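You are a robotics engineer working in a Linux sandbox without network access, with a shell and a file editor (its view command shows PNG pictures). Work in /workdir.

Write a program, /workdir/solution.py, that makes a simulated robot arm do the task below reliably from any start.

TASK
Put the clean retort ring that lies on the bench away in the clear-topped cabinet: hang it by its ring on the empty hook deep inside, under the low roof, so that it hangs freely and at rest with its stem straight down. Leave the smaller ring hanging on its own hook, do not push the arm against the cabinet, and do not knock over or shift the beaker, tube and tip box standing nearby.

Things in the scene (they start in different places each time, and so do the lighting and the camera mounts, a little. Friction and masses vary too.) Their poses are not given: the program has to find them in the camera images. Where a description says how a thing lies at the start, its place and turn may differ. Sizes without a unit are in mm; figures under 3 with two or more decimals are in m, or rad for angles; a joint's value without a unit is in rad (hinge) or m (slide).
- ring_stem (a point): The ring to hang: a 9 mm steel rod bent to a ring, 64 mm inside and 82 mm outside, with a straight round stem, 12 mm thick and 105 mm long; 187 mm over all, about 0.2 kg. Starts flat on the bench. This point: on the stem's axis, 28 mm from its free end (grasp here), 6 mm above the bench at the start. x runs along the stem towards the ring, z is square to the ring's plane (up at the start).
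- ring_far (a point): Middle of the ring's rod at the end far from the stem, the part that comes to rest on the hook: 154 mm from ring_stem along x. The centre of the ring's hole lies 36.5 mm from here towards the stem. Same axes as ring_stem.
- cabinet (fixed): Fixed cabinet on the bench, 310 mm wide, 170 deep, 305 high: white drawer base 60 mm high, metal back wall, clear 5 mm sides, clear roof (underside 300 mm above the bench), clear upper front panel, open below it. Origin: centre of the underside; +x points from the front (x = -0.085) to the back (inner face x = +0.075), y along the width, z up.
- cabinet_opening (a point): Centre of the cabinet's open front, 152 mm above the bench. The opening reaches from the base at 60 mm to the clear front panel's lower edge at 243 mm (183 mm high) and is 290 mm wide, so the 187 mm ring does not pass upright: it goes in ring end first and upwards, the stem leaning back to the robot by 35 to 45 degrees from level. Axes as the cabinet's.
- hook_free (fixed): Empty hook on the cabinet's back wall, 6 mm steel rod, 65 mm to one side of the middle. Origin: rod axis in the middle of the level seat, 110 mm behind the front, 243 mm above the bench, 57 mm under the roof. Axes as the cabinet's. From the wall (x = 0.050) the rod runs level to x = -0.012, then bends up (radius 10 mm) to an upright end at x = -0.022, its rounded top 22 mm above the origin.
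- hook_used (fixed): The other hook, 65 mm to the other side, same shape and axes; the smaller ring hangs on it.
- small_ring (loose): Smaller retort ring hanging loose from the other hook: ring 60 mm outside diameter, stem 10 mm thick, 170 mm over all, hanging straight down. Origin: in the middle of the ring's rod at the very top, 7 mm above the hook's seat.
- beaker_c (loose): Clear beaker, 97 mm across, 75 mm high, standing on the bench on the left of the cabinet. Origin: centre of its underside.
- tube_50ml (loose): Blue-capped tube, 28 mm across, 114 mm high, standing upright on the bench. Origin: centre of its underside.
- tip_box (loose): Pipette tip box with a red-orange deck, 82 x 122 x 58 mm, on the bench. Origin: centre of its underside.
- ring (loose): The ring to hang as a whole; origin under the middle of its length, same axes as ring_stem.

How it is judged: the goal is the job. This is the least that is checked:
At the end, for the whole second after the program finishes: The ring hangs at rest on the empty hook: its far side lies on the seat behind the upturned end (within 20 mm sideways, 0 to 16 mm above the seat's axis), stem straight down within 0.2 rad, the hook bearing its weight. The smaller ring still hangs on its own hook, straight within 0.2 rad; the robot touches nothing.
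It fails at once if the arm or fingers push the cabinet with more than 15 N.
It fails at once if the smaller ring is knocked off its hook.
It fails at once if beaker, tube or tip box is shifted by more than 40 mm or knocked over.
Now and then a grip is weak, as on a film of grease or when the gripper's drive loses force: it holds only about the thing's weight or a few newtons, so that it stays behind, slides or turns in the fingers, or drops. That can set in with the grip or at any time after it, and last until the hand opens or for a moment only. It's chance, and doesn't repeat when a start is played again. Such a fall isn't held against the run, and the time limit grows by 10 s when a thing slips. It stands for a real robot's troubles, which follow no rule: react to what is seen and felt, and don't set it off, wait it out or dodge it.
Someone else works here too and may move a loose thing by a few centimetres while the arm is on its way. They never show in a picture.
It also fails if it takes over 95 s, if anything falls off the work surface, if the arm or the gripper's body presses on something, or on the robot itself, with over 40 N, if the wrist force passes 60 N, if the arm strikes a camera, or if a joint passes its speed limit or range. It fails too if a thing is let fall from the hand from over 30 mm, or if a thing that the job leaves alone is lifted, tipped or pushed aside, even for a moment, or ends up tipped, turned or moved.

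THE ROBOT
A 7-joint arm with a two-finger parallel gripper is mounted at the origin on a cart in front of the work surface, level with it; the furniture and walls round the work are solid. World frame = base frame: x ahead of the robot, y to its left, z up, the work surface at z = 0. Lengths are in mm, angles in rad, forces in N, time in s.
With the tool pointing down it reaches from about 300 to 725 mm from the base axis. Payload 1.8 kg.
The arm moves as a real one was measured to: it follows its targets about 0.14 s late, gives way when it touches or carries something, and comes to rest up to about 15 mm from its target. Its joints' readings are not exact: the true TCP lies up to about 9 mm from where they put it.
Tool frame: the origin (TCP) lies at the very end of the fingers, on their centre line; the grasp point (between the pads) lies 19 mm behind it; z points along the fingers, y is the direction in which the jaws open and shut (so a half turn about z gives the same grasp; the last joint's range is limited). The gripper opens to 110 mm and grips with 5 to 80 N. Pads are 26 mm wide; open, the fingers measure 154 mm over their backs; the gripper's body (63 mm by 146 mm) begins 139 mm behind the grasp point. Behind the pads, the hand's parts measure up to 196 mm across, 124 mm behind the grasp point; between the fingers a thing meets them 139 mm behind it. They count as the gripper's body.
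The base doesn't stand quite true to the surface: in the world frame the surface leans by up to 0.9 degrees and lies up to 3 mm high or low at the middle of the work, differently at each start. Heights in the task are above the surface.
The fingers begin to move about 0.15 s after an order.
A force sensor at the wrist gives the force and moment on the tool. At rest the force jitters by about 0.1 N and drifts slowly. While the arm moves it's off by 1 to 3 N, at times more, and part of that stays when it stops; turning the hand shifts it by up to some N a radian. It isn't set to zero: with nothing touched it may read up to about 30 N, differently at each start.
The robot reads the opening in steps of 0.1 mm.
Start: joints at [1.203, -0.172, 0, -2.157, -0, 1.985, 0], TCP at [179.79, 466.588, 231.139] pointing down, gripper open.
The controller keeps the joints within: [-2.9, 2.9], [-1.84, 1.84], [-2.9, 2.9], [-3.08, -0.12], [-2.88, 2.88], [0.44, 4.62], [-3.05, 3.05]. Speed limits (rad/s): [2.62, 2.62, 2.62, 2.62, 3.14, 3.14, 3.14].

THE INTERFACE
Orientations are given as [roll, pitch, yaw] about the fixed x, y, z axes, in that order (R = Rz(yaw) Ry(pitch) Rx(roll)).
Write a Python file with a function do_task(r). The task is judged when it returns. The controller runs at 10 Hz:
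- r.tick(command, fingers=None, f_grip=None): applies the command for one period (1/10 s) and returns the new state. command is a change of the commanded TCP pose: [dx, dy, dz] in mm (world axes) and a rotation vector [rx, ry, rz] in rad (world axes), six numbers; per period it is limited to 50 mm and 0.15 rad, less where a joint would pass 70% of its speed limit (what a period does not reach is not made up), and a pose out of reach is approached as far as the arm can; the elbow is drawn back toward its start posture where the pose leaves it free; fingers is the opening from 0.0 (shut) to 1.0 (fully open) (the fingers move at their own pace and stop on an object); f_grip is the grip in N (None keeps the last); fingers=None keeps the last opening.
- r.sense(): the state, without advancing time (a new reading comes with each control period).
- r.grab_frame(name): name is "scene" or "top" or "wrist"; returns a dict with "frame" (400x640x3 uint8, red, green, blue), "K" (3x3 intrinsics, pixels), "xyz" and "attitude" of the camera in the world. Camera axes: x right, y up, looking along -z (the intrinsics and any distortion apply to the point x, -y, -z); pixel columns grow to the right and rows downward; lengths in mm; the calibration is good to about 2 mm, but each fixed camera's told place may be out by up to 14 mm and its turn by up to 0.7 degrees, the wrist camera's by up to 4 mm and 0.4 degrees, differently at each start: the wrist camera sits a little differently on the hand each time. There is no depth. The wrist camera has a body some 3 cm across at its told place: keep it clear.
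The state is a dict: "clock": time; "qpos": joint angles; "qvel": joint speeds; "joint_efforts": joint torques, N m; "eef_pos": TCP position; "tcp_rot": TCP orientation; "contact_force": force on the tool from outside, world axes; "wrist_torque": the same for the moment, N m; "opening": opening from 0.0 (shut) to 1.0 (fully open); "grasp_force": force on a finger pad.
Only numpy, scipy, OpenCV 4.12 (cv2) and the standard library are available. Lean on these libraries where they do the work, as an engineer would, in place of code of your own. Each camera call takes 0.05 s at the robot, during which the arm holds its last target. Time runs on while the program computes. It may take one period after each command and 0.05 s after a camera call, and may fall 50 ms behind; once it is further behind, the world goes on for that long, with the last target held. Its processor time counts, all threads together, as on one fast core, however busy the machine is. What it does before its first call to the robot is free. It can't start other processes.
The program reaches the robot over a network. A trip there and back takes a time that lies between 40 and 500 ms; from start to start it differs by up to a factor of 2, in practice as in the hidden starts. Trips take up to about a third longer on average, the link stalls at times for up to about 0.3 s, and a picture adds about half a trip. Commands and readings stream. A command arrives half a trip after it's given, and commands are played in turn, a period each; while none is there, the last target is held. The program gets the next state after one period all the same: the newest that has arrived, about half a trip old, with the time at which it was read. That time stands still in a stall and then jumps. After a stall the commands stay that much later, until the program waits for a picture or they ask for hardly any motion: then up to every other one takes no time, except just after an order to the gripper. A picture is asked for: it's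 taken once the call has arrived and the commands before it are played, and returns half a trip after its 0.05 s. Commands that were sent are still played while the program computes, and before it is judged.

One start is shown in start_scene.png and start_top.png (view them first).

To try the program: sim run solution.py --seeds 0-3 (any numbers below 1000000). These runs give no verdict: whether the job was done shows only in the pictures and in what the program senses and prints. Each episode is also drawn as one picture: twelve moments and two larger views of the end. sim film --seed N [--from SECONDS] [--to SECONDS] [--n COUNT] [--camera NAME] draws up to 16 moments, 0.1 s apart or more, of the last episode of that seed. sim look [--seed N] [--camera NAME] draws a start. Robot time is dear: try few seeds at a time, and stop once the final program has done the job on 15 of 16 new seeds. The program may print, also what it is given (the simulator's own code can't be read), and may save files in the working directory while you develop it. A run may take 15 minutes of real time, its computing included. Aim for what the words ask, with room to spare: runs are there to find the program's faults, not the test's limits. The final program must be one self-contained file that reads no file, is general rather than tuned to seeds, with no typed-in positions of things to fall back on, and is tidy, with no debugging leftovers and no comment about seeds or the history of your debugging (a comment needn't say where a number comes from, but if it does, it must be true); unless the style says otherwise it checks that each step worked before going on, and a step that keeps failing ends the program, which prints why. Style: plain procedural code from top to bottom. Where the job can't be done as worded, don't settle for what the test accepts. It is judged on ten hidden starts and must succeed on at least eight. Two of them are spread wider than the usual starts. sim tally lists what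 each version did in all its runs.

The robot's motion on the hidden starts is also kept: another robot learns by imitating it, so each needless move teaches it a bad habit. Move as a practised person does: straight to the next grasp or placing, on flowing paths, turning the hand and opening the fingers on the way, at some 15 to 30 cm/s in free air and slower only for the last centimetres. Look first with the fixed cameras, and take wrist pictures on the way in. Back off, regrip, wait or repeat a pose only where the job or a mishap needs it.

View /workdir/start_scene.png

View /workdir/start_top.png

```bash
cd /workdir; ls -la; sim --help; sim run --help; sim look --help; sim film --help; nproc; python3 -V; python3 -c "import scipy, matplotlib; print(scipy.__version__)"
```

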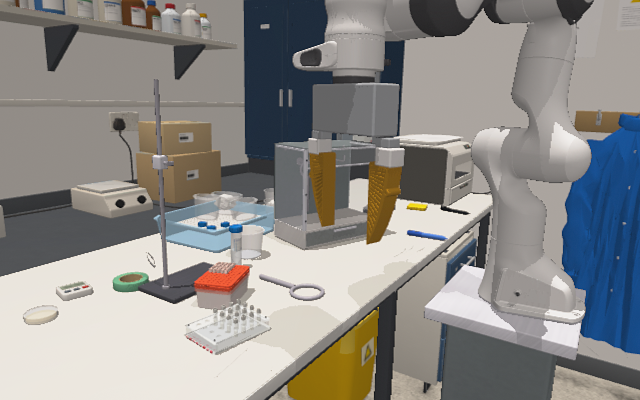

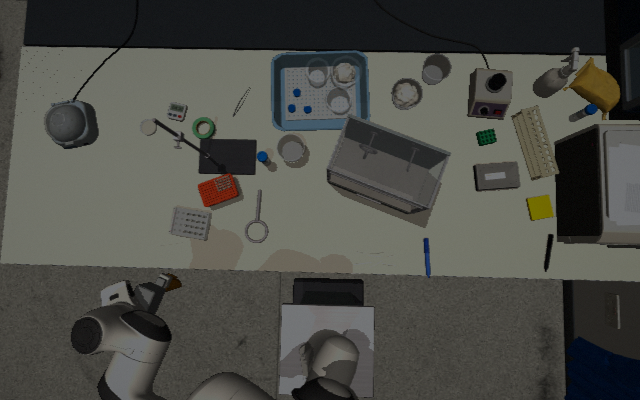

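```text
total 644
drwxr-xr-x  3 agent agent   4096 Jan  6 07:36 .
drwxr-xr-x 23 root  root    4096 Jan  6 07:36 ..
drwxr-xr-x  2 agent agent   4096 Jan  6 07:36 pics
-rw-r--r--  1 agent agent 289626 Jan  1  1970 start_scene.png
-rw-r--r--  1 agent agent 354531 Jan  1  1970 start_top.png
usage: sim [-h] {run,look,film,tally} ...

positional arguments:
  {run,look,film,tally}

options:
  -h, --help            show this help message and exit
usage: sim run [-h] [--seeds SEEDS] [--film] program

positional arguments:
  program

options:
  -h, --help     show this help message and exit
  --seeds SEEDS
  --film
usage: sim look [-h] [--seed SEED] [--camera CAMERA]

options:
  -h, --help       show this help message and exit
  --seed SEED
  --camera CAMERA
usage: sim film [-h] [--seed SEED] [--from START] [--to STOP] [--n N]
                [--camera CAMERA]

options:
  -h, --help       show this help message and exit
  --seed SEED
  --from START
  --to STOP
  --n N
  --camera CAMERA
4
Python 3.13.15
Traceback (most recent call last):
  File "<string>", line 1, in <module>
    import scipy, matplotlib; print(scipy.__version__)
    ^^^^^^^^^^^^^^^^^^^^^^^^
ModuleNotFoundError: No module named 'matplotlib'
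```

```bash
cd /workdir; for s in 0 1 2 3 4 5; do sim look --seed $s --camera top; done; sim look --seed 0 --camera wrist; sim look --seed 0; ls pics; sim tally
```

```text
picture: /workdir/pics/look_1.png
picture: /workdir/pics/look_2.png
picture: /workdir/pics/look_3.png
picture: /workdir/pics/look_4.png
picture: /workdir/pics/look_5.png
picture: /workdir/pics/look_6.png
picture: /workdir/pics/look_7.png
picture: /workdir/pics/look_8.png
look_1.png
look_2.png
look_3.png
look_4.png
look_5.png
look_6.png
look_7.png
look_8.png
no runs yet
```

```bash
cd /workdir; python3 -c "
import cv2,numpy as np
im=[cv2.imread(f'pics/look_{i}.png') for i in range(1,9)]
print([i.shape for i in im])
im=[cv2.resize(i,(640,400)) for i in im]
cv2.imwrite('m.png',np.vstack([np.hstack(im[i:i+2]) for i in range(0,8,2)]))"
```

View /workdir/m.png

```text
[(400, 640, 3), (400, 640, 3), (400, 640, 3), (400, 640, 3), (400, 640, 3), (400, 640, 3), (400, 640, 3), (400, 640, 3)]
```

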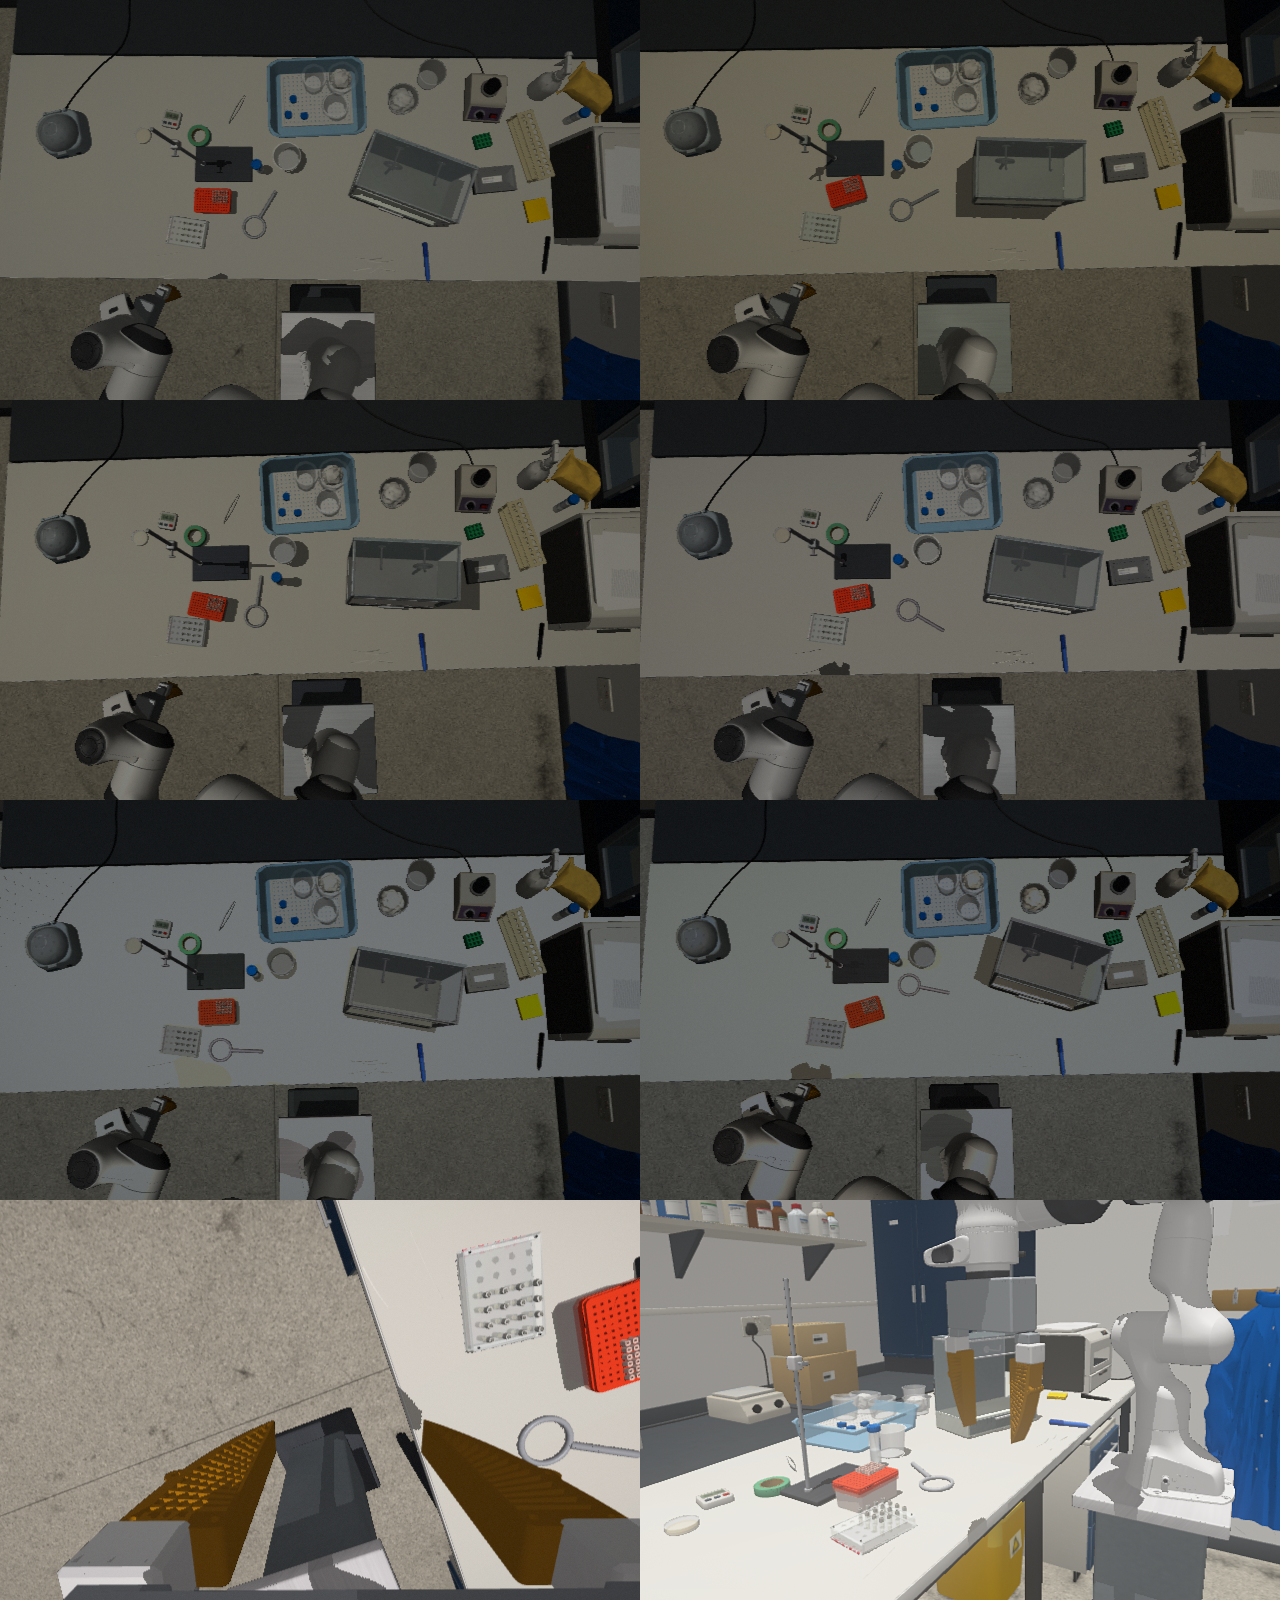

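```bash
cd /workdir; mkdir -p d; cat > dump.py <<'E'
import numpy as np, pickle, time, os
def do_task(r):
    s=r.sense(); print(s)
    out={'s':s}
    for n in ('top','scene','wrist'):
        f=r.grab_frame(n); out[n]=f
        print(n,{k:v for k,v in f.items() if k!='frame'}, r.sense()['clock'])
    for i in range(5):
        s=r.tick([0]*6); print(s['clock'],s['eef_pos'],s['contact_force'])
    k=len([x for x in os.listdir('d') if x.startswith('start')])
    pickle.dump(out,open('d/start%d_%d.pkl'%(k,os.getpid()),'wb'))
E
time sim run dump.py --seeds 0-1; ls d
```

```text
seed 0: ran (2.68 s)
  peaks (forces smoothed over 0.04 s; joint_speed as a share of its limit): {'wrist_N': 0.04, 'joint_speed': 0.0}
  printed:
    {'clock': 0.0, 'qpos': array([ 1.20299565e+00, -1.70933463e-01, -1.11882536e-03, -2.15617950e+00,
           -1.61467032e-07,  1.98517582e+00,  8.21353331e-06]), 'qvel': array([-0.00370507, -0.00119484, -0.00281704,  0.00048515,  0.0017492 ,
            0.00567756,  0.00041371]), 'joint_efforts': array([  0.03703932, -27.34811132,  -0.05418124,  25.03250503,
             0.72102353,   2.60478395,  -0.03787876]), 'eef_pos': array([180.3620279 , 466.585379  , 231.00580987]), 'tcp_rot': array([-3.14140249e+00,  7.03210365e-05,  1.20188500e+00]), 'contact_force': array([ 2.40748389,  4.57538373, -7.66046312]), 'wrist_torque': array([ 0.11304912, -0.14330937, -0.05142764]), 'grasp_force': 0.0, 'opening': 1.0004343891402716}
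    top {'K': array([[419.92518007,   0.        , 320.26494184],
           [  0.        , 419.92518007, 195.54779191],
           [  0.        ,   0.        ,   1.        ]]), 'xyz': array([ 403.75481426,   18.22686755, 1474.64287206]), 'attitude': array([ 0.10374559,  0.00713643, -1.57382353])} 0.1833
    scene {'K': array([[450.35397814,   0.        , 326.2552808 ],
           [  0.        , 450.35397814, 193.69861456],
           [  0.        ,   0.        ,   1.        ]]), 'xyz': array([-136.83500655, 1041.13669203,  447.179488  ]), 'attitude': array([ 1.33667855,  0.02854716, -2.60506737])} 0.45
    wrist {'K': array([[312.4795478 ,   0.        , 324.59708804],
           [  0.        , 312.4795478 , 198.84126705],
           [  0.        ,   0.        ,   1.        ]]), 'xyz': array([195.73567046, 550.82909655, 453.01765268]), 'attitude': array([-2.51650820e-01, -1.36199895e-05, -3.68250694e-01])} 0.7
    0.8083 [180.36695018 466.58518826 231.0035077 ] [ 2.48365312  4.38445561 -7.58552608]
    0.9167 [180.36306743 466.58633351 231.00347244] [ 2.50123376  4.70025858 -7.55217265]
    0.9917 [180.3712705  466.58663523 231.00575413] [ 2.4493408  4.5770714 -7.5845183]
    1.1167 [180.36177213 466.58617159 231.00283614] [ 2.33676084  4.72114594 -7.67534514]
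    1.2083 [180.36205552 466.58690959 231.002851  ] [ 2.36555022  4.50190855 -7.6855197 ]
seed 1: ran (3.3 s)
  peaks (forces smoothed over 0.04 s; joint_speed as a share of its limit): {'wrist_N': 0.04, 'joint_speed': 0.0}
  printed:
    {'clock': 0.0, 'qpos': array([ 1.20300102e+00, -1.70926328e-01, -1.11960439e-03, -2.15618324e+00,
            1.29623527e-06,  1.98519563e+00, -2.38863687e-06]), 'qvel': array([-0.00300802, -0.00092541,  0.00378117,  0.00288494,  0.00204693,
            0.00308968,  0.00162347]), 'joint_efforts': array([ -0.18764636, -26.96200667,  -0.3166127 ,  25.12173605,
             0.71543663,   2.64614842,  -0.03831125]), 'eef_pos': array([180.36113381, 466.59062413, 231.00221324]), 'tcp_rot': array([-3.14140103e+00,  6.13931842e-05,  1.20189961e+00]), 'contact_force': array([ 0.66703927, -4.39877974, -1.9763505 ]), 'wrist_torque': array([-0.04678493,  0.01089875, -0.05199948]), 'grasp_force': 0.0, 'opening': 1.0004343891402716}
    top {'K': array([[419.92518007,   0.        , 320.26494184],
           [  0.        , 419.92518007, 195.54779191],
           [  0.        ,   0.        ,   1.        ]]), 'xyz': array([ 411.40668763,   24.06784896, 1462.40173167]), 'attitude': array([ 6.77347624e-02, -8.75637317e-04, -1.58976318e+00])} 0.3
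    scene {'K': array([[450.35397814,   0.        , 326.2552808 ],
           [  0.        , 450.35397814, 193.69861456],
           [  0.        ,   0.        ,   1.        ]]), 'xyz': array([-111.92846888, 1065.91082407,  437.69152895]), 'attitude': array([ 1.33625374, -0.00368548, -2.57035734])} 0.7667
    wrist {'K': array([[312.4795478 ,   0.        , 324.59708804],
           [  0.        , 312.4795478 , 198.84126705],
           [  0.        ,   0.        ,   1.        ]]), 'xyz': array([195.73496392, 550.83033703, 453.01555573]), 'attitude': array([-2.51645689e-01, -1.48753917e-05, -3.68243791e-01])} 1.2
    1.3417 [180.36654868 466.59045196 231.00642029] [ 0.67004534 -4.40230232 -1.8003361 ]
    1.4333 [180.3623468  466.59063543 231.00493916] [ 0.91916438 -4.30718858 -2.07059455]
    1.5167 [180.36445782 466.58907788 231.00357096] [ 0.4634323  -4.28962649 -1.98833138]
    1.6333 [180.3663671  466.58611497 230.998903  ] [ 0.64119535 -4.13680901 -1.89918648]
    1.7333 [180.35751262 466.59501526 231.00612671] [ 0.78109161 -4.24829854 -1.83761297]
seed 0 drawn, picture: /workdir/pics/film_2_0.png
seed 1 drawn, picture: /workdir/pics/film_2_1.png
2 run
start0_982.pkl
start1_983.pkl

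real	0m11.299s
user	0m0.033s
sys	0m0.004s
```

```bash
cd /workdir; python3 -c "
import cv2,numpy as np,pickle,glob
from scipy.spatial.transform import Rotation as Ro
rows=[]
for p in sorted(glob.glob('d/start*')):
  d=pickle.load(open(p,'rb'))
  R=Ro.from_euler('xyz',d['s']['tcp_rot']).as_matrix(); Rc=Ro.from_euler('xyz',d['wrist']['attitude']).as_matrix()
  print(R.T@(d['wrist']['xyz']-d['s']['eef_pos']),R.T@Rc)
  t=d['top']['frame'][100:260,220:500,::-1]; t=cv2.resize(cv2.convertScaleAbs(t,alpha=1.8),None,fx=4,fy=4,interpolation=cv2.INTER_CUBIC)
  rows.append(t)
cv2.imwrite('m.png',np.vstack(rows))"
```

View /workdir/m.png

View /workdir/pics/film_2_0.png

```text
[  84.10396667  -16.08121199 -222.01470354] [[ 6.60635124e-04  9.68519981e-01  2.48934951e-01]
 [ 9.99999761e-01 -5.89097330e-04 -3.61871369e-04]
 [-2.03832737e-04  2.48935131e-01 -9.68520139e-01]]
[  84.10251541  -16.07868835 -222.01542921] [[ 6.52928727e-04  9.68519041e-01  2.48938629e-01]
 [ 9.99999766e-01 -5.80957866e-04 -3.62578598e-04]
 [-2.06541421e-04  2.48938807e-01 -9.68519193e-01]]
```

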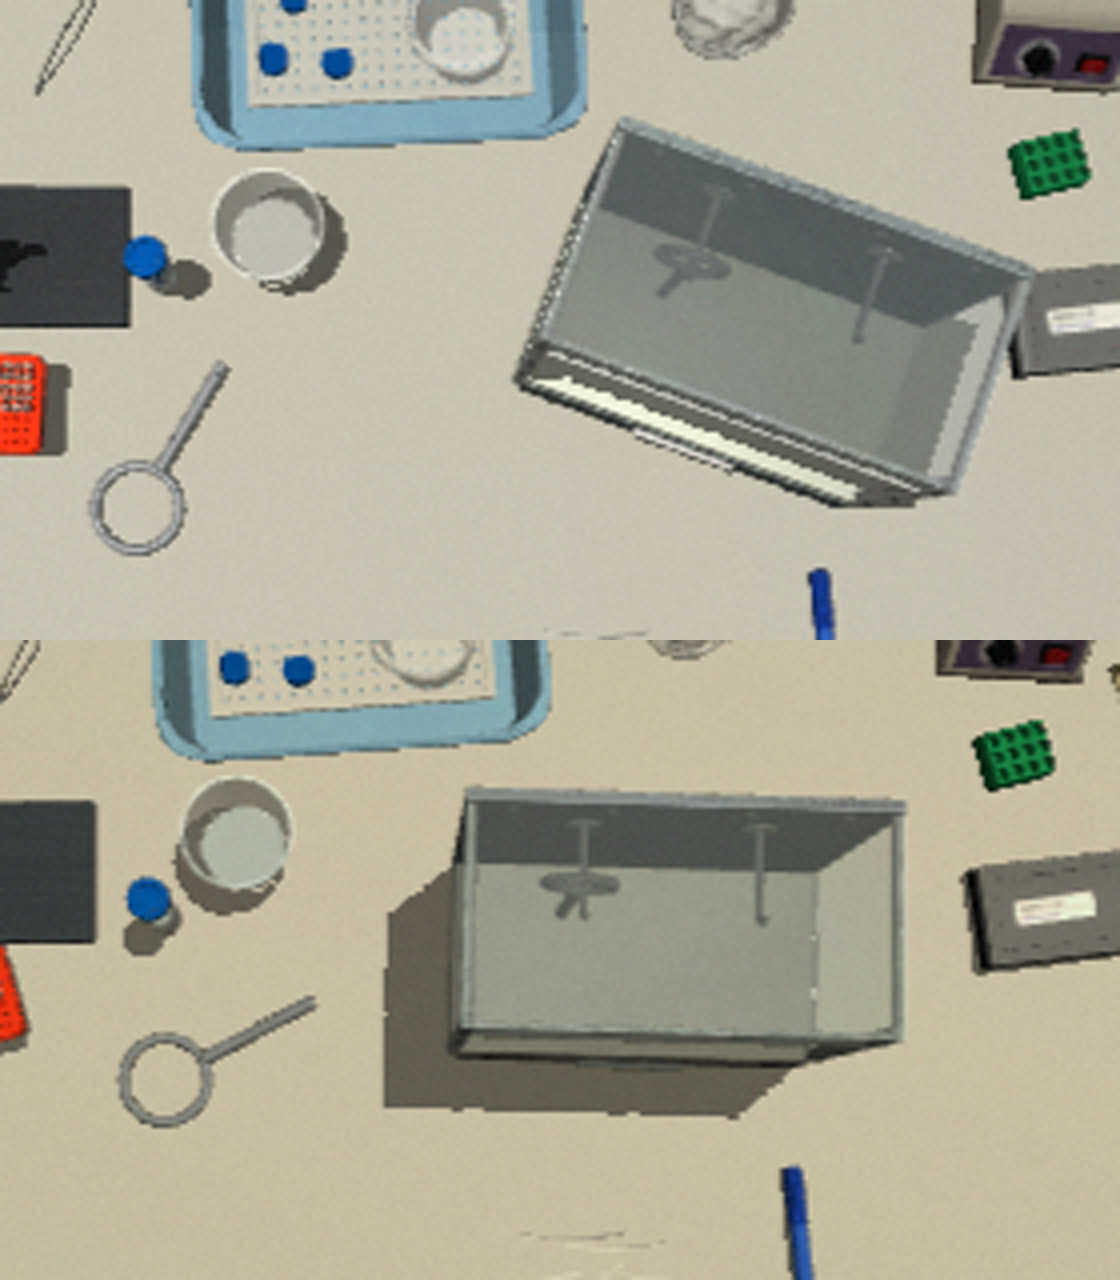

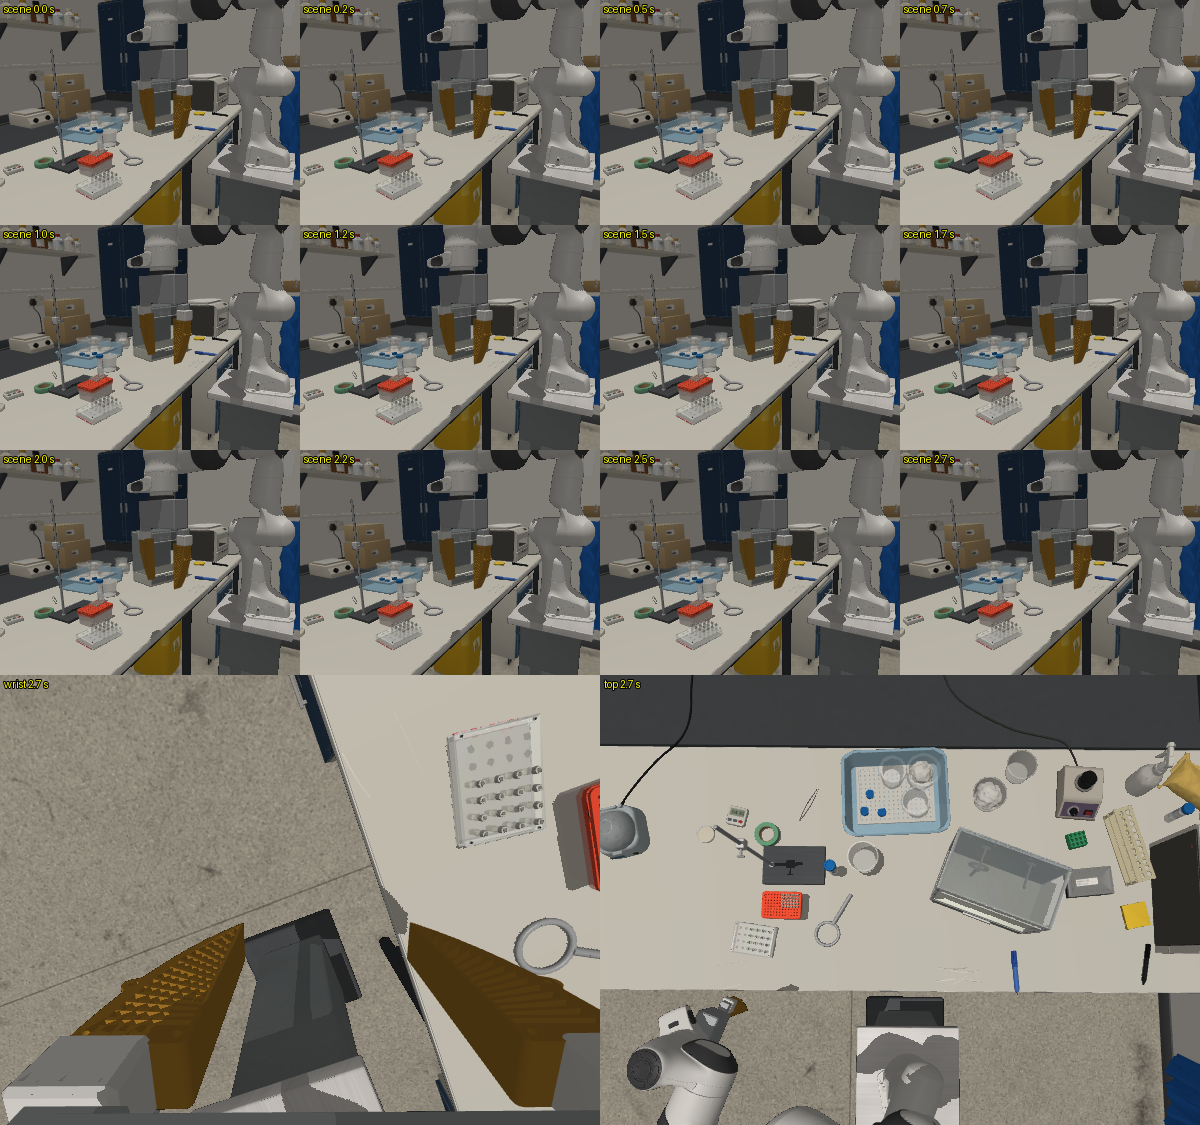

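```bash
cd /workdir; for s in $(seq 6 29); do sim look --seed $s --camera top >/dev/null; done; python3 -c "
import cv2,numpy as np
im=[cv2.convertScaleAbs(cv2.imread(f'pics/look_{i}.png')[90:300,160:500],alpha=1.6) for i in range(9,33)]
cv2.imwrite('m.png',np.vstack([np.hstack(im[i:i+4]) for i in range(0,24,4)]))"
cat > kin.py <<'E'
import numpy as np
from scipy.spatial.transform import Rotation as Ro
DH=[(0,333,0),(0,0,-np.pi/2),(0,316,np.pi/2),(82.5,0,np.pi/2),(-82.5,384,-np.pi/2),(0,0,np.pi/2),(88,0,np.pi/2)]
Q0=np.array([1.203,-.172,0,-2.157,0,1.985,0])
LO=np.array([-2.9,-1.84,-2.9,-3.08,-2.88,.44,-3.05]);HI=np.array([2.9,1.84,2.9,-.12,2.88,4.62,3.05])
def frames(q,L=0):
    T=np.eye(4);o=[]
    for (a,d,al),t in zip(DH,q):
        c,s,ca,sa=np.cos(t),np.sin(t),np.cos(al),np.sin(al)
        T=T@np.array([[c,-s,0,a],[s*ca,c*ca,-sa,-sa*d],[s*sa,c*sa,ca,ca*d],[0,0,0,1]]);o.append(T)
    E=np.eye(4);E[2,3]=L;o.append(T@E)
    return o
if __name__=='__main__':
    print(frames(Q0)[-1].round(3))
E
python3 kin.py
```

View /workdir/m.png

```text
[[ 3.60000e-01  9.33000e-01  0.00000e+00  1.79755e+02]
 [ 9.33000e-01 -3.60000e-01  0.00000e+00  4.66495e+02]
 [ 0.00000e+00  0.00000e+00 -1.00000e+00  5.79436e+02]
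 [ 0.00000e+00  0.00000e+00  0.00000e+00  1.00000e+00]]
```

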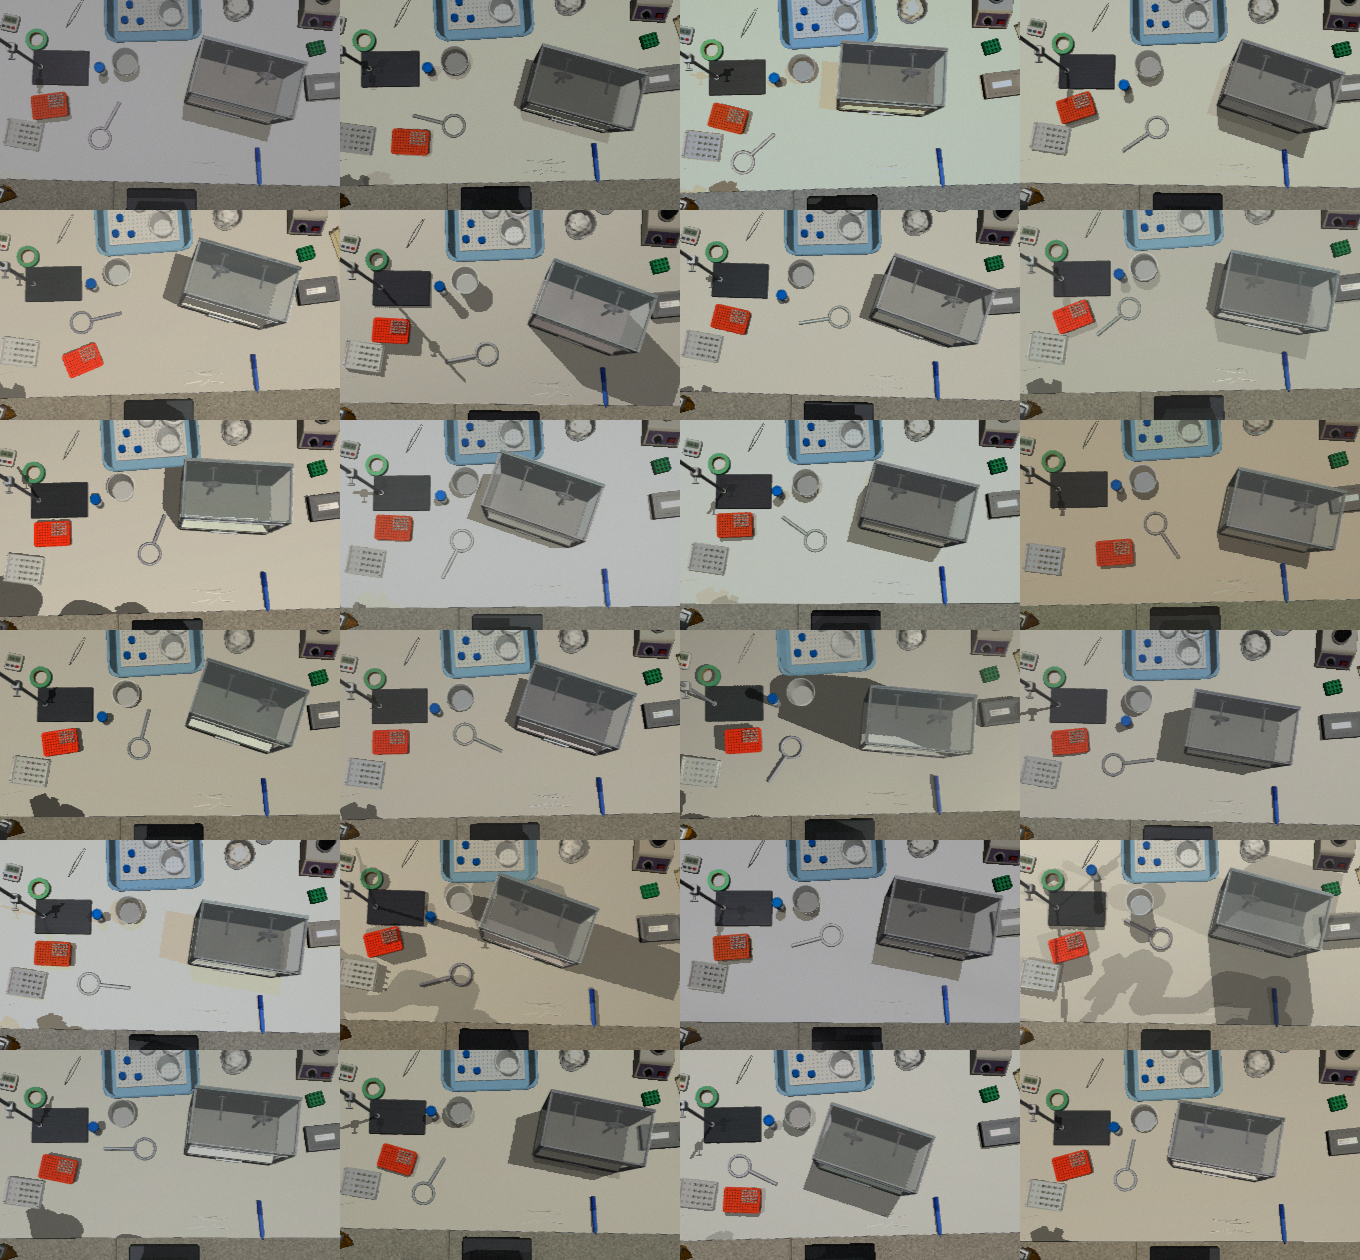

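```bash
cd /workdir; mkdir -p looks; for i in $(seq 1 6); do cp pics/look_$i.png looks/$((i-1)).png; done; for i in $(seq 9 32); do cp pics/look_$i.png looks/$((i-3)).png; done
for s in $(seq 30 89); do p=$(sim look --seed $s --camera top | awk '{print $2}'); cp $p looks/$s.png; done
cat > per.py <<'E'
import numpy as np, cv2
from scipy.spatial.transform import Rotation as Rot
from scipy.optimize import minimize
RING_R=36.5; FAR=182.
def camera(shot):
    R=Rot.from_euler('xyz',shot['attitude']).as_matrix()@np.diag([1.,-1,-1])
    return dict(img=shot['frame'],K=np.asarray(shot['K'],float),R=R,p=np.asarray(shot['xyz'],float))
def project(cam,P):
    c=(P-cam['p'])@cam['R']@cam['K'].T
    return c[...,:2]/np.maximum(c[...,2:],1e-6)
def sample(img,uv):
    flat=uv.reshape(-1,uv.shape[-2],2).astype(np.float32)
    out=cv2.remap(img,flat,None,cv2.INTER_LINEAR,borderMode=cv2.BORDER_REPLICATE)
    return out.reshape(uv.shape[:-1]+img.shape[2:])
def plan_view(cam,z,lo,hi,step):
    X,Y=np.meshgrid(np.arange(lo[0],hi[0],step),np.arange(lo[1],hi[1],step))
    return sample(cam['img'],project(cam,np.dstack([X,Y,np.full(X.shape,z)])))
def find_ring(cam,z,lo,hi,step=2.):
    view=plan_view(cam,z,lo,hi,step)
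    ground=np.log(cv2.medianBlur(view,int(30/step)|1)+8.)
    d=(np.log(view+8.)-ground).astype(np.float32)
    mark=np.minimum(np.abs(d.mean(2))/.2+np.maximum(d[...,2]-d[...,0],0)/.12,1)
    n=int(56/step); rad=np.hypot(*np.mgrid[-n:n+1,-n:n+1])*step
    on=np.abs(rad-RING_R)<3.5; off=((rad>46)&(rad<54))|(rad<27)
    resp=cv2.filter2D(mark,-1,(on/on.sum()-off/off.sum()).astype(np.float32))
    peaks=np.argwhere((resp==cv2.dilate(resp,np.ones((9,9))))&(resp>.15))
    ang=np.radians(np.arange(0,360,1.5)); u=np.c_[np.cos(ang),np.sin(ang)]; v=u[:,::-1]*[-1,1]
    best=(0,None,None)
    for row,col in peaks:
        c=np.array([col,row],float)
        line=lambda side:sample(mark,c+(np.arange(46,142,4.)[None,:,None]*u[:,None]+side*v[:,None])/step).mean(1)
        stem=(line(-3)+line(0)+line(3))/3-(line(-14)+line(14))/2
        k=stem.argmax(); score=resp[row,col]*max(stem[k],0)
        if score>best[0]: best=(score,lo+c*step,np.arctan2(-u[k,1],-u[k,0]))
    return best
def find_cabinet(cam):
    lo,hi,step=np.array([330.,-560]),np.array([860.,260]),3.
    view=np.log(plan_view(cam,305.,lo,hi,step).astype(np.float32).mean(2)+8)
    gx,gy=cv2.Sobel(view,cv2.CV_32F,1,0)/8,cv2.Sobel(view,cv2.CV_32F,0,1)/8
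    best=(0,)
    for yaw in np.radians(np.arange(-45,25,1.5)):
        u=np.array([np.cos(yaw),np.sin(yaw)]);v=np.array([-u[1],u[0]])
        a,b=np.abs(gx*u[0]+gy*u[1]),np.abs(gx*v[0]+gy*v[1])
        ea,eb=np.clip((a-b)/.05,0,1).astype(np.float32),np.clip((b-a)/.05,0,1).astype(np.float32)
        n=62; tot=0
        H,W=ea.shape
        for e,pts in ((ea,[sx*85*u+t*v for sx in(-1,1) for t in np.linspace(-145,145,20)]),(eb,[sy*155*v+t*u for sy in(-1,1) for t in np.linspace(-75,75,16)])):
            for q in np.rint(np.array(pts)/step).astype(int):
                tot=tot+e[n+q[1]:H-n+q[1],n+q[0]:W-n+q[0]]
        k=np.unravel_index(tot.argmax(),tot.shape)
        if tot[k]>best[0]: best=(tot[k],lo+(np.array(k[::-1])+n)*step,yaw)
    return best
def free_side(cam,c,yaw):
    R=Rot.from_euler('z',yaw).as_matrix()
    g=np.log(cam['img'].astype(np.float32).mean(2)+8)
    sc=[]
    for side in(1,-1):
        X,Y=np.meshgrid(np.arange(0,56,2.),np.r_[-24:-9:3.,12:27:3.])
        P=np.dstack([X,Y+65*side,np.full(X.shape,225.)])@R.T+np.r_[c,0]
        d=lambda k:sample(g,project(cam,P+k*R[:,0]))
        ridge=np.minimum(d(-13),d(13))-d(0)
        sc.append(ridge.mean(0).max())
    return sc
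E
cat > t1.py <<'E'
from per import *
import time,pickle,glob
K=np.array([[419.925,0,320.265],[0,419.925,195.548],[0,0,1]])
o=[]
for s in range(90):
    im=cv2.imread(f'looks/{s}.png')[...,::-1].copy()
    cam=camera(dict(frame=im,K=K,xyz=[407,20,1468],attitude=[.085,0,-1.58]))
    t=time.time();sc,c,yaw=find_ring(cam,5,np.array([260.,-400]),np.array([760.,480]));t1=time.time()
    cs,cc,cy=find_cabinet(cam);t2=time.time();fs=free_side(cam,cc,cy)
    R=Rot.from_euler('z',cy).as_matrix()
    g=c-np.array([np.cos(yaw),np.sin(yaw)])*117.5; l=R[:2,:2].T@(g-cc)
    print(s,'%.2f'%sc,c,int(np.degrees(yaw)),'|%.0f'%cs,cc,'%.1f'%np.degrees(cy),np.round(fs,2),'gap %.0f'%np.linalg.norm(np.maximum(np.abs(l)-[85,155],0)),'%.2f %.2f'%(t1-t,t2-t1))
    v=cv2.convertScaleAbs(im[...,::-1],alpha=1.6)
    P=project(cam,np.array([[-85,-155,305],[85,-155,305],[85,155,305],[-85,155,305.]])@R.T+np.r_[cc,0])
    for p in P: cv2.circle(v,tuple(np.rint(p).astype(int)),1,(0,0,255),-1)
    for p in (c,g): cv2.circle(v,tuple(np.rint(project(cam,np.r_[p,5])).astype(int)),1,(0,0,255),-1)
    cv2.circle(v,tuple(np.rint(project(cam,R@[25,65 if fs[0]<fs[1] else -65,243]+np.r_[cc,0])).astype(int)),2,(0,255,0),-1)
    v=v[100:280,190:490].copy();cv2.putText(v,str(s),(2,12),0,.45,(0,0,255));o.append(v)
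for k in range(3):cv2.imwrite(f'm{k}.png',np.vstack([np.hstack(o[i:i+5]) for i in range(k*30,k*30+30,5)]))
E
python3 t1.py
```

View /workdir/m1.png

View /workdir/m2.png

```text
0 0.65 [426. 250.] 147 |69 [ 555. -242.] -21.0 [0.1  0.02] gap 253 0.07 0.04
1 0.84 [484. 226.] 118 |71 [ 582. -173.] -3.0 [0.28 0.04] gap 138 0.07 0.04
2 0.74 [464. 242.] 172 |64 [ 576. -221.] -1.5 [0.02 0.16] gap 293 0.08 0.04
3 0.60 [484. 202.] 59 |68 [ 561. -212.] -9.0 [0.12 0.02] gap 164 0.06 0.04
4 0.40 [346. 364.] 89 |67 [ 537. -224.] -10.5 [0.01 0.02] gap 332 0.07 0.04
5 0.41 [572. 198.] 76 |63 [ 603. -239.] -18.0 [0.01 0.03] gap 151 0.08 0.04
6 0.31 [420. 228.] 151 |66 [ 588. -224.] -15.0 [0.01 0.13] gap 225 0.07 0.04
7 0.78 [464. 182.] -105 |66 [ 558. -227.] -16.5 [0.12 0.  ] gap 351 0.06 0.04
8 0.41 [340. 354.] 131 |52 [ 591. -125.] -4.5 [-0.    0.13] gap 251 0.07 0.04
9 0.65 [458. 102.] -54 |65 [ 570. -269.] -19.5 [0.01 0.07] gap 329 0.07 0.04
10 0.85 [510. 296.] 103 |55 [ 603. -212.] -16.5 [0.03 0.02] gap 223 0.07 0.04
11 0.62 [398.  66.] -78 |63 [ 528. -239.] -21.0 [0.02 0.13] gap 277 0.09 0.04
12 0.64 [528.  24.] -82 |57 [ 546. -239.] -22.5 [0.01 0.13] gap 204 0.08 0.04
13 0.50 [560. 198.] -49 |67 [ 579. -260.] -12.0 [0.09 0.01] gap 381 0.06 0.04
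14 0.68 [436.  58.] 158 |67 [ 597. -197.] -4.5 [0.04 0.01] gap 53 0.07 0.04
15 0.21 [478. 154.] -27 |64 [582. -95.] -19.5 [0.01 0.  ] gap 221 0.06 0.04
16 0.45 [480. 108.] -124 |64 [ 564. -197.] -15.0 [0.01 0.01] gap 231 0.07 0.04
17 0.52 [540. 106.] 33 |70 [ 546. -275.] -13.5 [ 0.01 -0.  ] gap 158 0.07 0.04
18 0.82 [488.  94.] 166 |56 [ 600. -221.] -18.0 [0.01 0.  ] gap 119 0.07 0.04
19 0.61 [540. 146.] 64 |56 [ 597. -179.] -18.0 [0.02 0.01] gap 87 0.08 0.04
20 0.82 [494. 194.] -34 |61 [ 549. -200.] -6.0 [0.01 0.04] gap 309 0.06 0.04
21 0.82 [434. 256.] 95 |53 [ 528. -149.] -10.5 [0.24 0.03] gap 123 0.07 0.04
22 0.41 [404. 266.] 84 |63 [ 519. -224.] -9.0 [0.03 0.09] gap 218 0.07 0.04
23 0.62 [432. 154.] -74 |51 [576. -86.] -22.5 [0.11 0.  ] gap 236 0.06 0.04
24 0.34 [566.  50.] -74 |66 [ 591. -266.] -10.5 [0.21 0.03] gap 262 0.06 0.04
25 0.32 [554.  90.] -121 |58 [ 606. -239.] -15.0 [0.01 0.03] gap 263 0.08 0.04
26 0.79 [558.  74.] -88 |68 [ 597. -212.] -7.5 [0.01 0.11] gap 240 0.08 0.04
27 0.62 [404. 290.] 148 |60 [ 585. -242.] -13.5 [0.02 0.14] gap 302 0.07 0.04
28 0.54 [498. 370.] 61 |69 [531. -74.] -19.5 [0.18 0.02] gap 177 0.06 0.04
29 0.79 [450. 212.] 167 |59 [ 552. -107.] -10.5 [0.22 0.01] gap 137 0.07 0.04
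30 0.51 [382. 278.] 148 |64 [ 567. -251.] -12.0 [0.03 0.08] gap 300 0.07 0.04
31 0.55 [546.  76.] -13 |63 [ 597. -221.] -13.5 [0.01 0.03] gap 194 0.08 0.04
32 0.34 [450. 162.] 103 |59 [579. -98.] -15.0 [ 0.02 -0.01] gap 51 0.07 0.04
33 0.42 [358. 268.] 133 |60 [ 540. -191.] -16.5 [0.38 0.02] gap 211 0.07 0.04
34 0.47 [476. 210.] -108 |66 [ 600. -278.] -10.5 [0.01 0.1 ] gap 433 0.06 0.04
35 0.71 [420. 236.] -87 |66 [ 567. -245.] -18.0 [0.01 0.03] gap 441 0.08 0.04
36 0.47 [544. 176.] -42 |60 [ 588. -176.] -15.0 [0.01 0.01] gap 274 0.08 0.04
37 0.56 [422. 158.] 129 |52 [ 516. -254.] -12.0 [0.05 0.23] gap 155 0.07 0.04
38 0.53 [520. 122.] 12 |62 [ 522. -200.] -9.0 [0.01 0.23] gap 143 0.08 0.04
39 0.49 [434. 172.] 158 |66 [ 573. -245.] -16.5 [0.02 0.23] gap 202 0.07 0.04
40 0.72 [482. 226.] 169 |66 [ 576. -275.] -21.0 [0.02 0.06] gap 308 0.08 0.04
41 0.48 [542.  88.] -48 |67 [ 552. -236.] -4.5 [0.15 0.02] gap 251 0.07 0.04
42 0.59 [378. 190.] -69 |58 [ 534. -278.] -9.0 [0.07 0.02] gap 434 0.07 0.04
43 0.53 [484. 186.] -57 |57 [ 597. -287.] -4.5 [0.21 0.02] gap 423 0.07 0.04
44 0.56 [434. 234.] -52 |65 [ 576. -299.] -1.5 [0.09 0.06] gap 487 0.07 0.04
45 0.61 [440. 130.] -88 |55 [ 558. -155.] -10.5 [0.05 0.01] gap 244 0.08 0.04
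46 0.41 [414. 166.] -57 |63 [ 567. -275.] -7.5 [0.24 0.02] gap 405 0.07 0.04
47 0.57 [384. 210.] -66 |69 [ 618. -170.] -16.5 [0.02 0.02] gap 398 0.06 0.04
48 0.65 [426. 218.] -16 |66 [ 564. -188.] -6.0 [0.02 0.2 ] gap 331 0.08 0.04
49 0.66 [556. 142.] -22 |62 [ 594. -131.] -9.0 [0.01 0.02] gap 175 0.08 0.04
50 0.59 [426. 112.] -70 |53 [ 579. -122.] -1.5 [ 0.21 -0.  ] gap 218 0.08 0.04
51 0.49 [436. 174.] -121 |64 [ 567. -116.] -18.0 [0.   0.09] gap 220 0.07 0.04
52 0.55 [468. 166.] -109 |58 [ 597. -227.] -21.0 [0.05 0.01] gap 335 0.08 0.04
53 0.75 [446. 178.] -172 |66 [ 558. -275.] -4.5 [0.01 0.07] gap 312 0.07 0.04
54 0.58 [420. 198.] -171 |63 [ 600. -176.] -1.5 [0.03 0.13] gap 236 0.08 0.04
55 0.54 [432. 172.] -118 |70 [546. -92.] -15.0 [0.   0.27] gap 196 0.08 0.04
56 0.52 [530. 158.] -39 |61 [ 594. -218.] -4.5 [0.25 0.02] gap 300 0.07 0.04
57 0.75 [440. 136.] 149 |67 [ 537. -209.] -15.0 [0.01 0.2 ] gap 123 0.08 0.04
58 0.48 [378. 340.] 135 |51 [ 555. -122.] -18.0 [0.   0.05] gap 214 0.05 0.04
59 0.56 [448. 182.] 102 |61 [ 558. -233.] -13.5 [0.04 0.11] gap 135 0.07 0.04
60 0.50 [522. 154.] 57 |66 [ 621. -245.] -3.0 [0.09 0.02] gap 165 0.08 0.04
61 0.56 [394. 164.] 108 |70 [ 609. -239.] -9.0 [0.07 0.02] gap 172 0.08 0.04
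62 0.32 [484.  88.] -99 |67 [ 570. -245.] -16.5 [0.02 0.11] gap 278 0.08 0.04
63 0.75 [360. 204.] 124 |64 [ 543. -233.] -12.0 [0.16 0.03] gap 183 0.08 0.04
64 0.34 [666. 414.] -90 |67 [ 585. -218.] -7.5 [0.19 0.04] gap 599 0.08 0.04
65 0.61 [412. 360.] 35 |54 [ 576. -131.] -16.5 [0.02 0.15] gap 333 0.08 0.04
66 0.62 [532. 134.] 24 |62 [ 540. -122.] -3.0 [0.25 0.01] gap 62 0.07 0.04
67 0.51 [462. 140.] 66 |64 [ 528. -305.] -15.0 [0.06 0.02] gap 181 0.08 0.04
68 0.55 [446. 166.] 144 |56 [ 549. -236.] -13.5 [0.05 0.01] gap 167 0.07 0.04
69 0.76 [464. 258.] 108 |65 [ 579. -122.] -7.5 [0.01 0.02] gap 105 0.07 0.04
70 0.59 [484. 174.] 131 |55 [ 552. -197.] -6.0 [0.11 0.04] gap 128 0.07 0.04
71 0.63 [428. 222.] -103 |64 [ 561. -119.] -9.0 [0.   0.15] gap 292 0.06 0.04
72 0.79 [568. 162.] 22 |57 [ 561. -200.] -19.5 [0.   0.01] gap 160 0.07 0.04
73 0.65 [414. 208.] 156 |60 [ 543. -236.] -7.5 [0.11 0.02] gap 235 0.07 0.04
74 0.71 [420. 172.] 86 |65 [ 591. -173.] -9.0 [0.   0.17] gap 132 0.07 0.04
75 0.69 [532. 186.] 15 |60 [ 561. -170.] -7.5 [0.2  0.02] gap 179 0.09 0.04
76 0.52 [386. 276.] -135 |68 [ 582. -200.] -7.5 [0.03 0.21] gap 397 0.08 0.04
77 0.49 [452. 144.] -130 |51 [ 600. -104.] -15.0 [0.08 0.03] gap 168 0.07 0.04
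78 0.85 [474. 256.] 97 |69 [ 564. -215.] -6.0 [0.2  0.05] gap 192 0.08 0.04
79 0.82 [492. 264.] 6 |65 [ 528. -167.] -21.0 [0.28 0.02] gap 276 0.07 0.04
80 0.59 [504. 228.] -48 |65 [ 549. -104.] -15.0 [0.32 0.01] gap 261 0.07 0.04
81 0.58 [502.  10.] -141 |66 [ 594. -251.] -19.5 [0.02 0.03] gap 163 0.06 0.04
82 0.41 [490. 204.] -180 |49 [ 609. -110.] 0.0 [0.23 0.02] gap 159 0.08 0.04
83 0.39 [418. 290.] 79 |68 [ 588. -305.] -21.0 [0.07 0.02] gap 347 0.07 0.04
84 0.79 [394. 146.] -100 |66 [ 549. -269.] -10.5 [0.13 0.03] gap 371 0.07 0.04
85 0.81 [506. 114.] 102 |61 [ 615. -257.] -12.0 [0.04 0.01] gap 93 0.06 0.04
86 0.79 [532.  58.] 178 |68 [ 612. -254.] -15.0 [0.03 0.02] gap 153 0.08 0.04
87 0.46 [546. 234.] 89 |61 [ 594. -224.] -12.0 [0.01 0.01] gap 171 0.08 0.04
88 0.71 [484. 130.] 63 |61 [ 564. -191.] -18.0 [0.   0.05] gap 109 0.07 0.04
89 0.82 [518. 254.] 91 |64 [ 591. -203.] -21.0 [0.   0.01] gap 171 0.08 0.04
```

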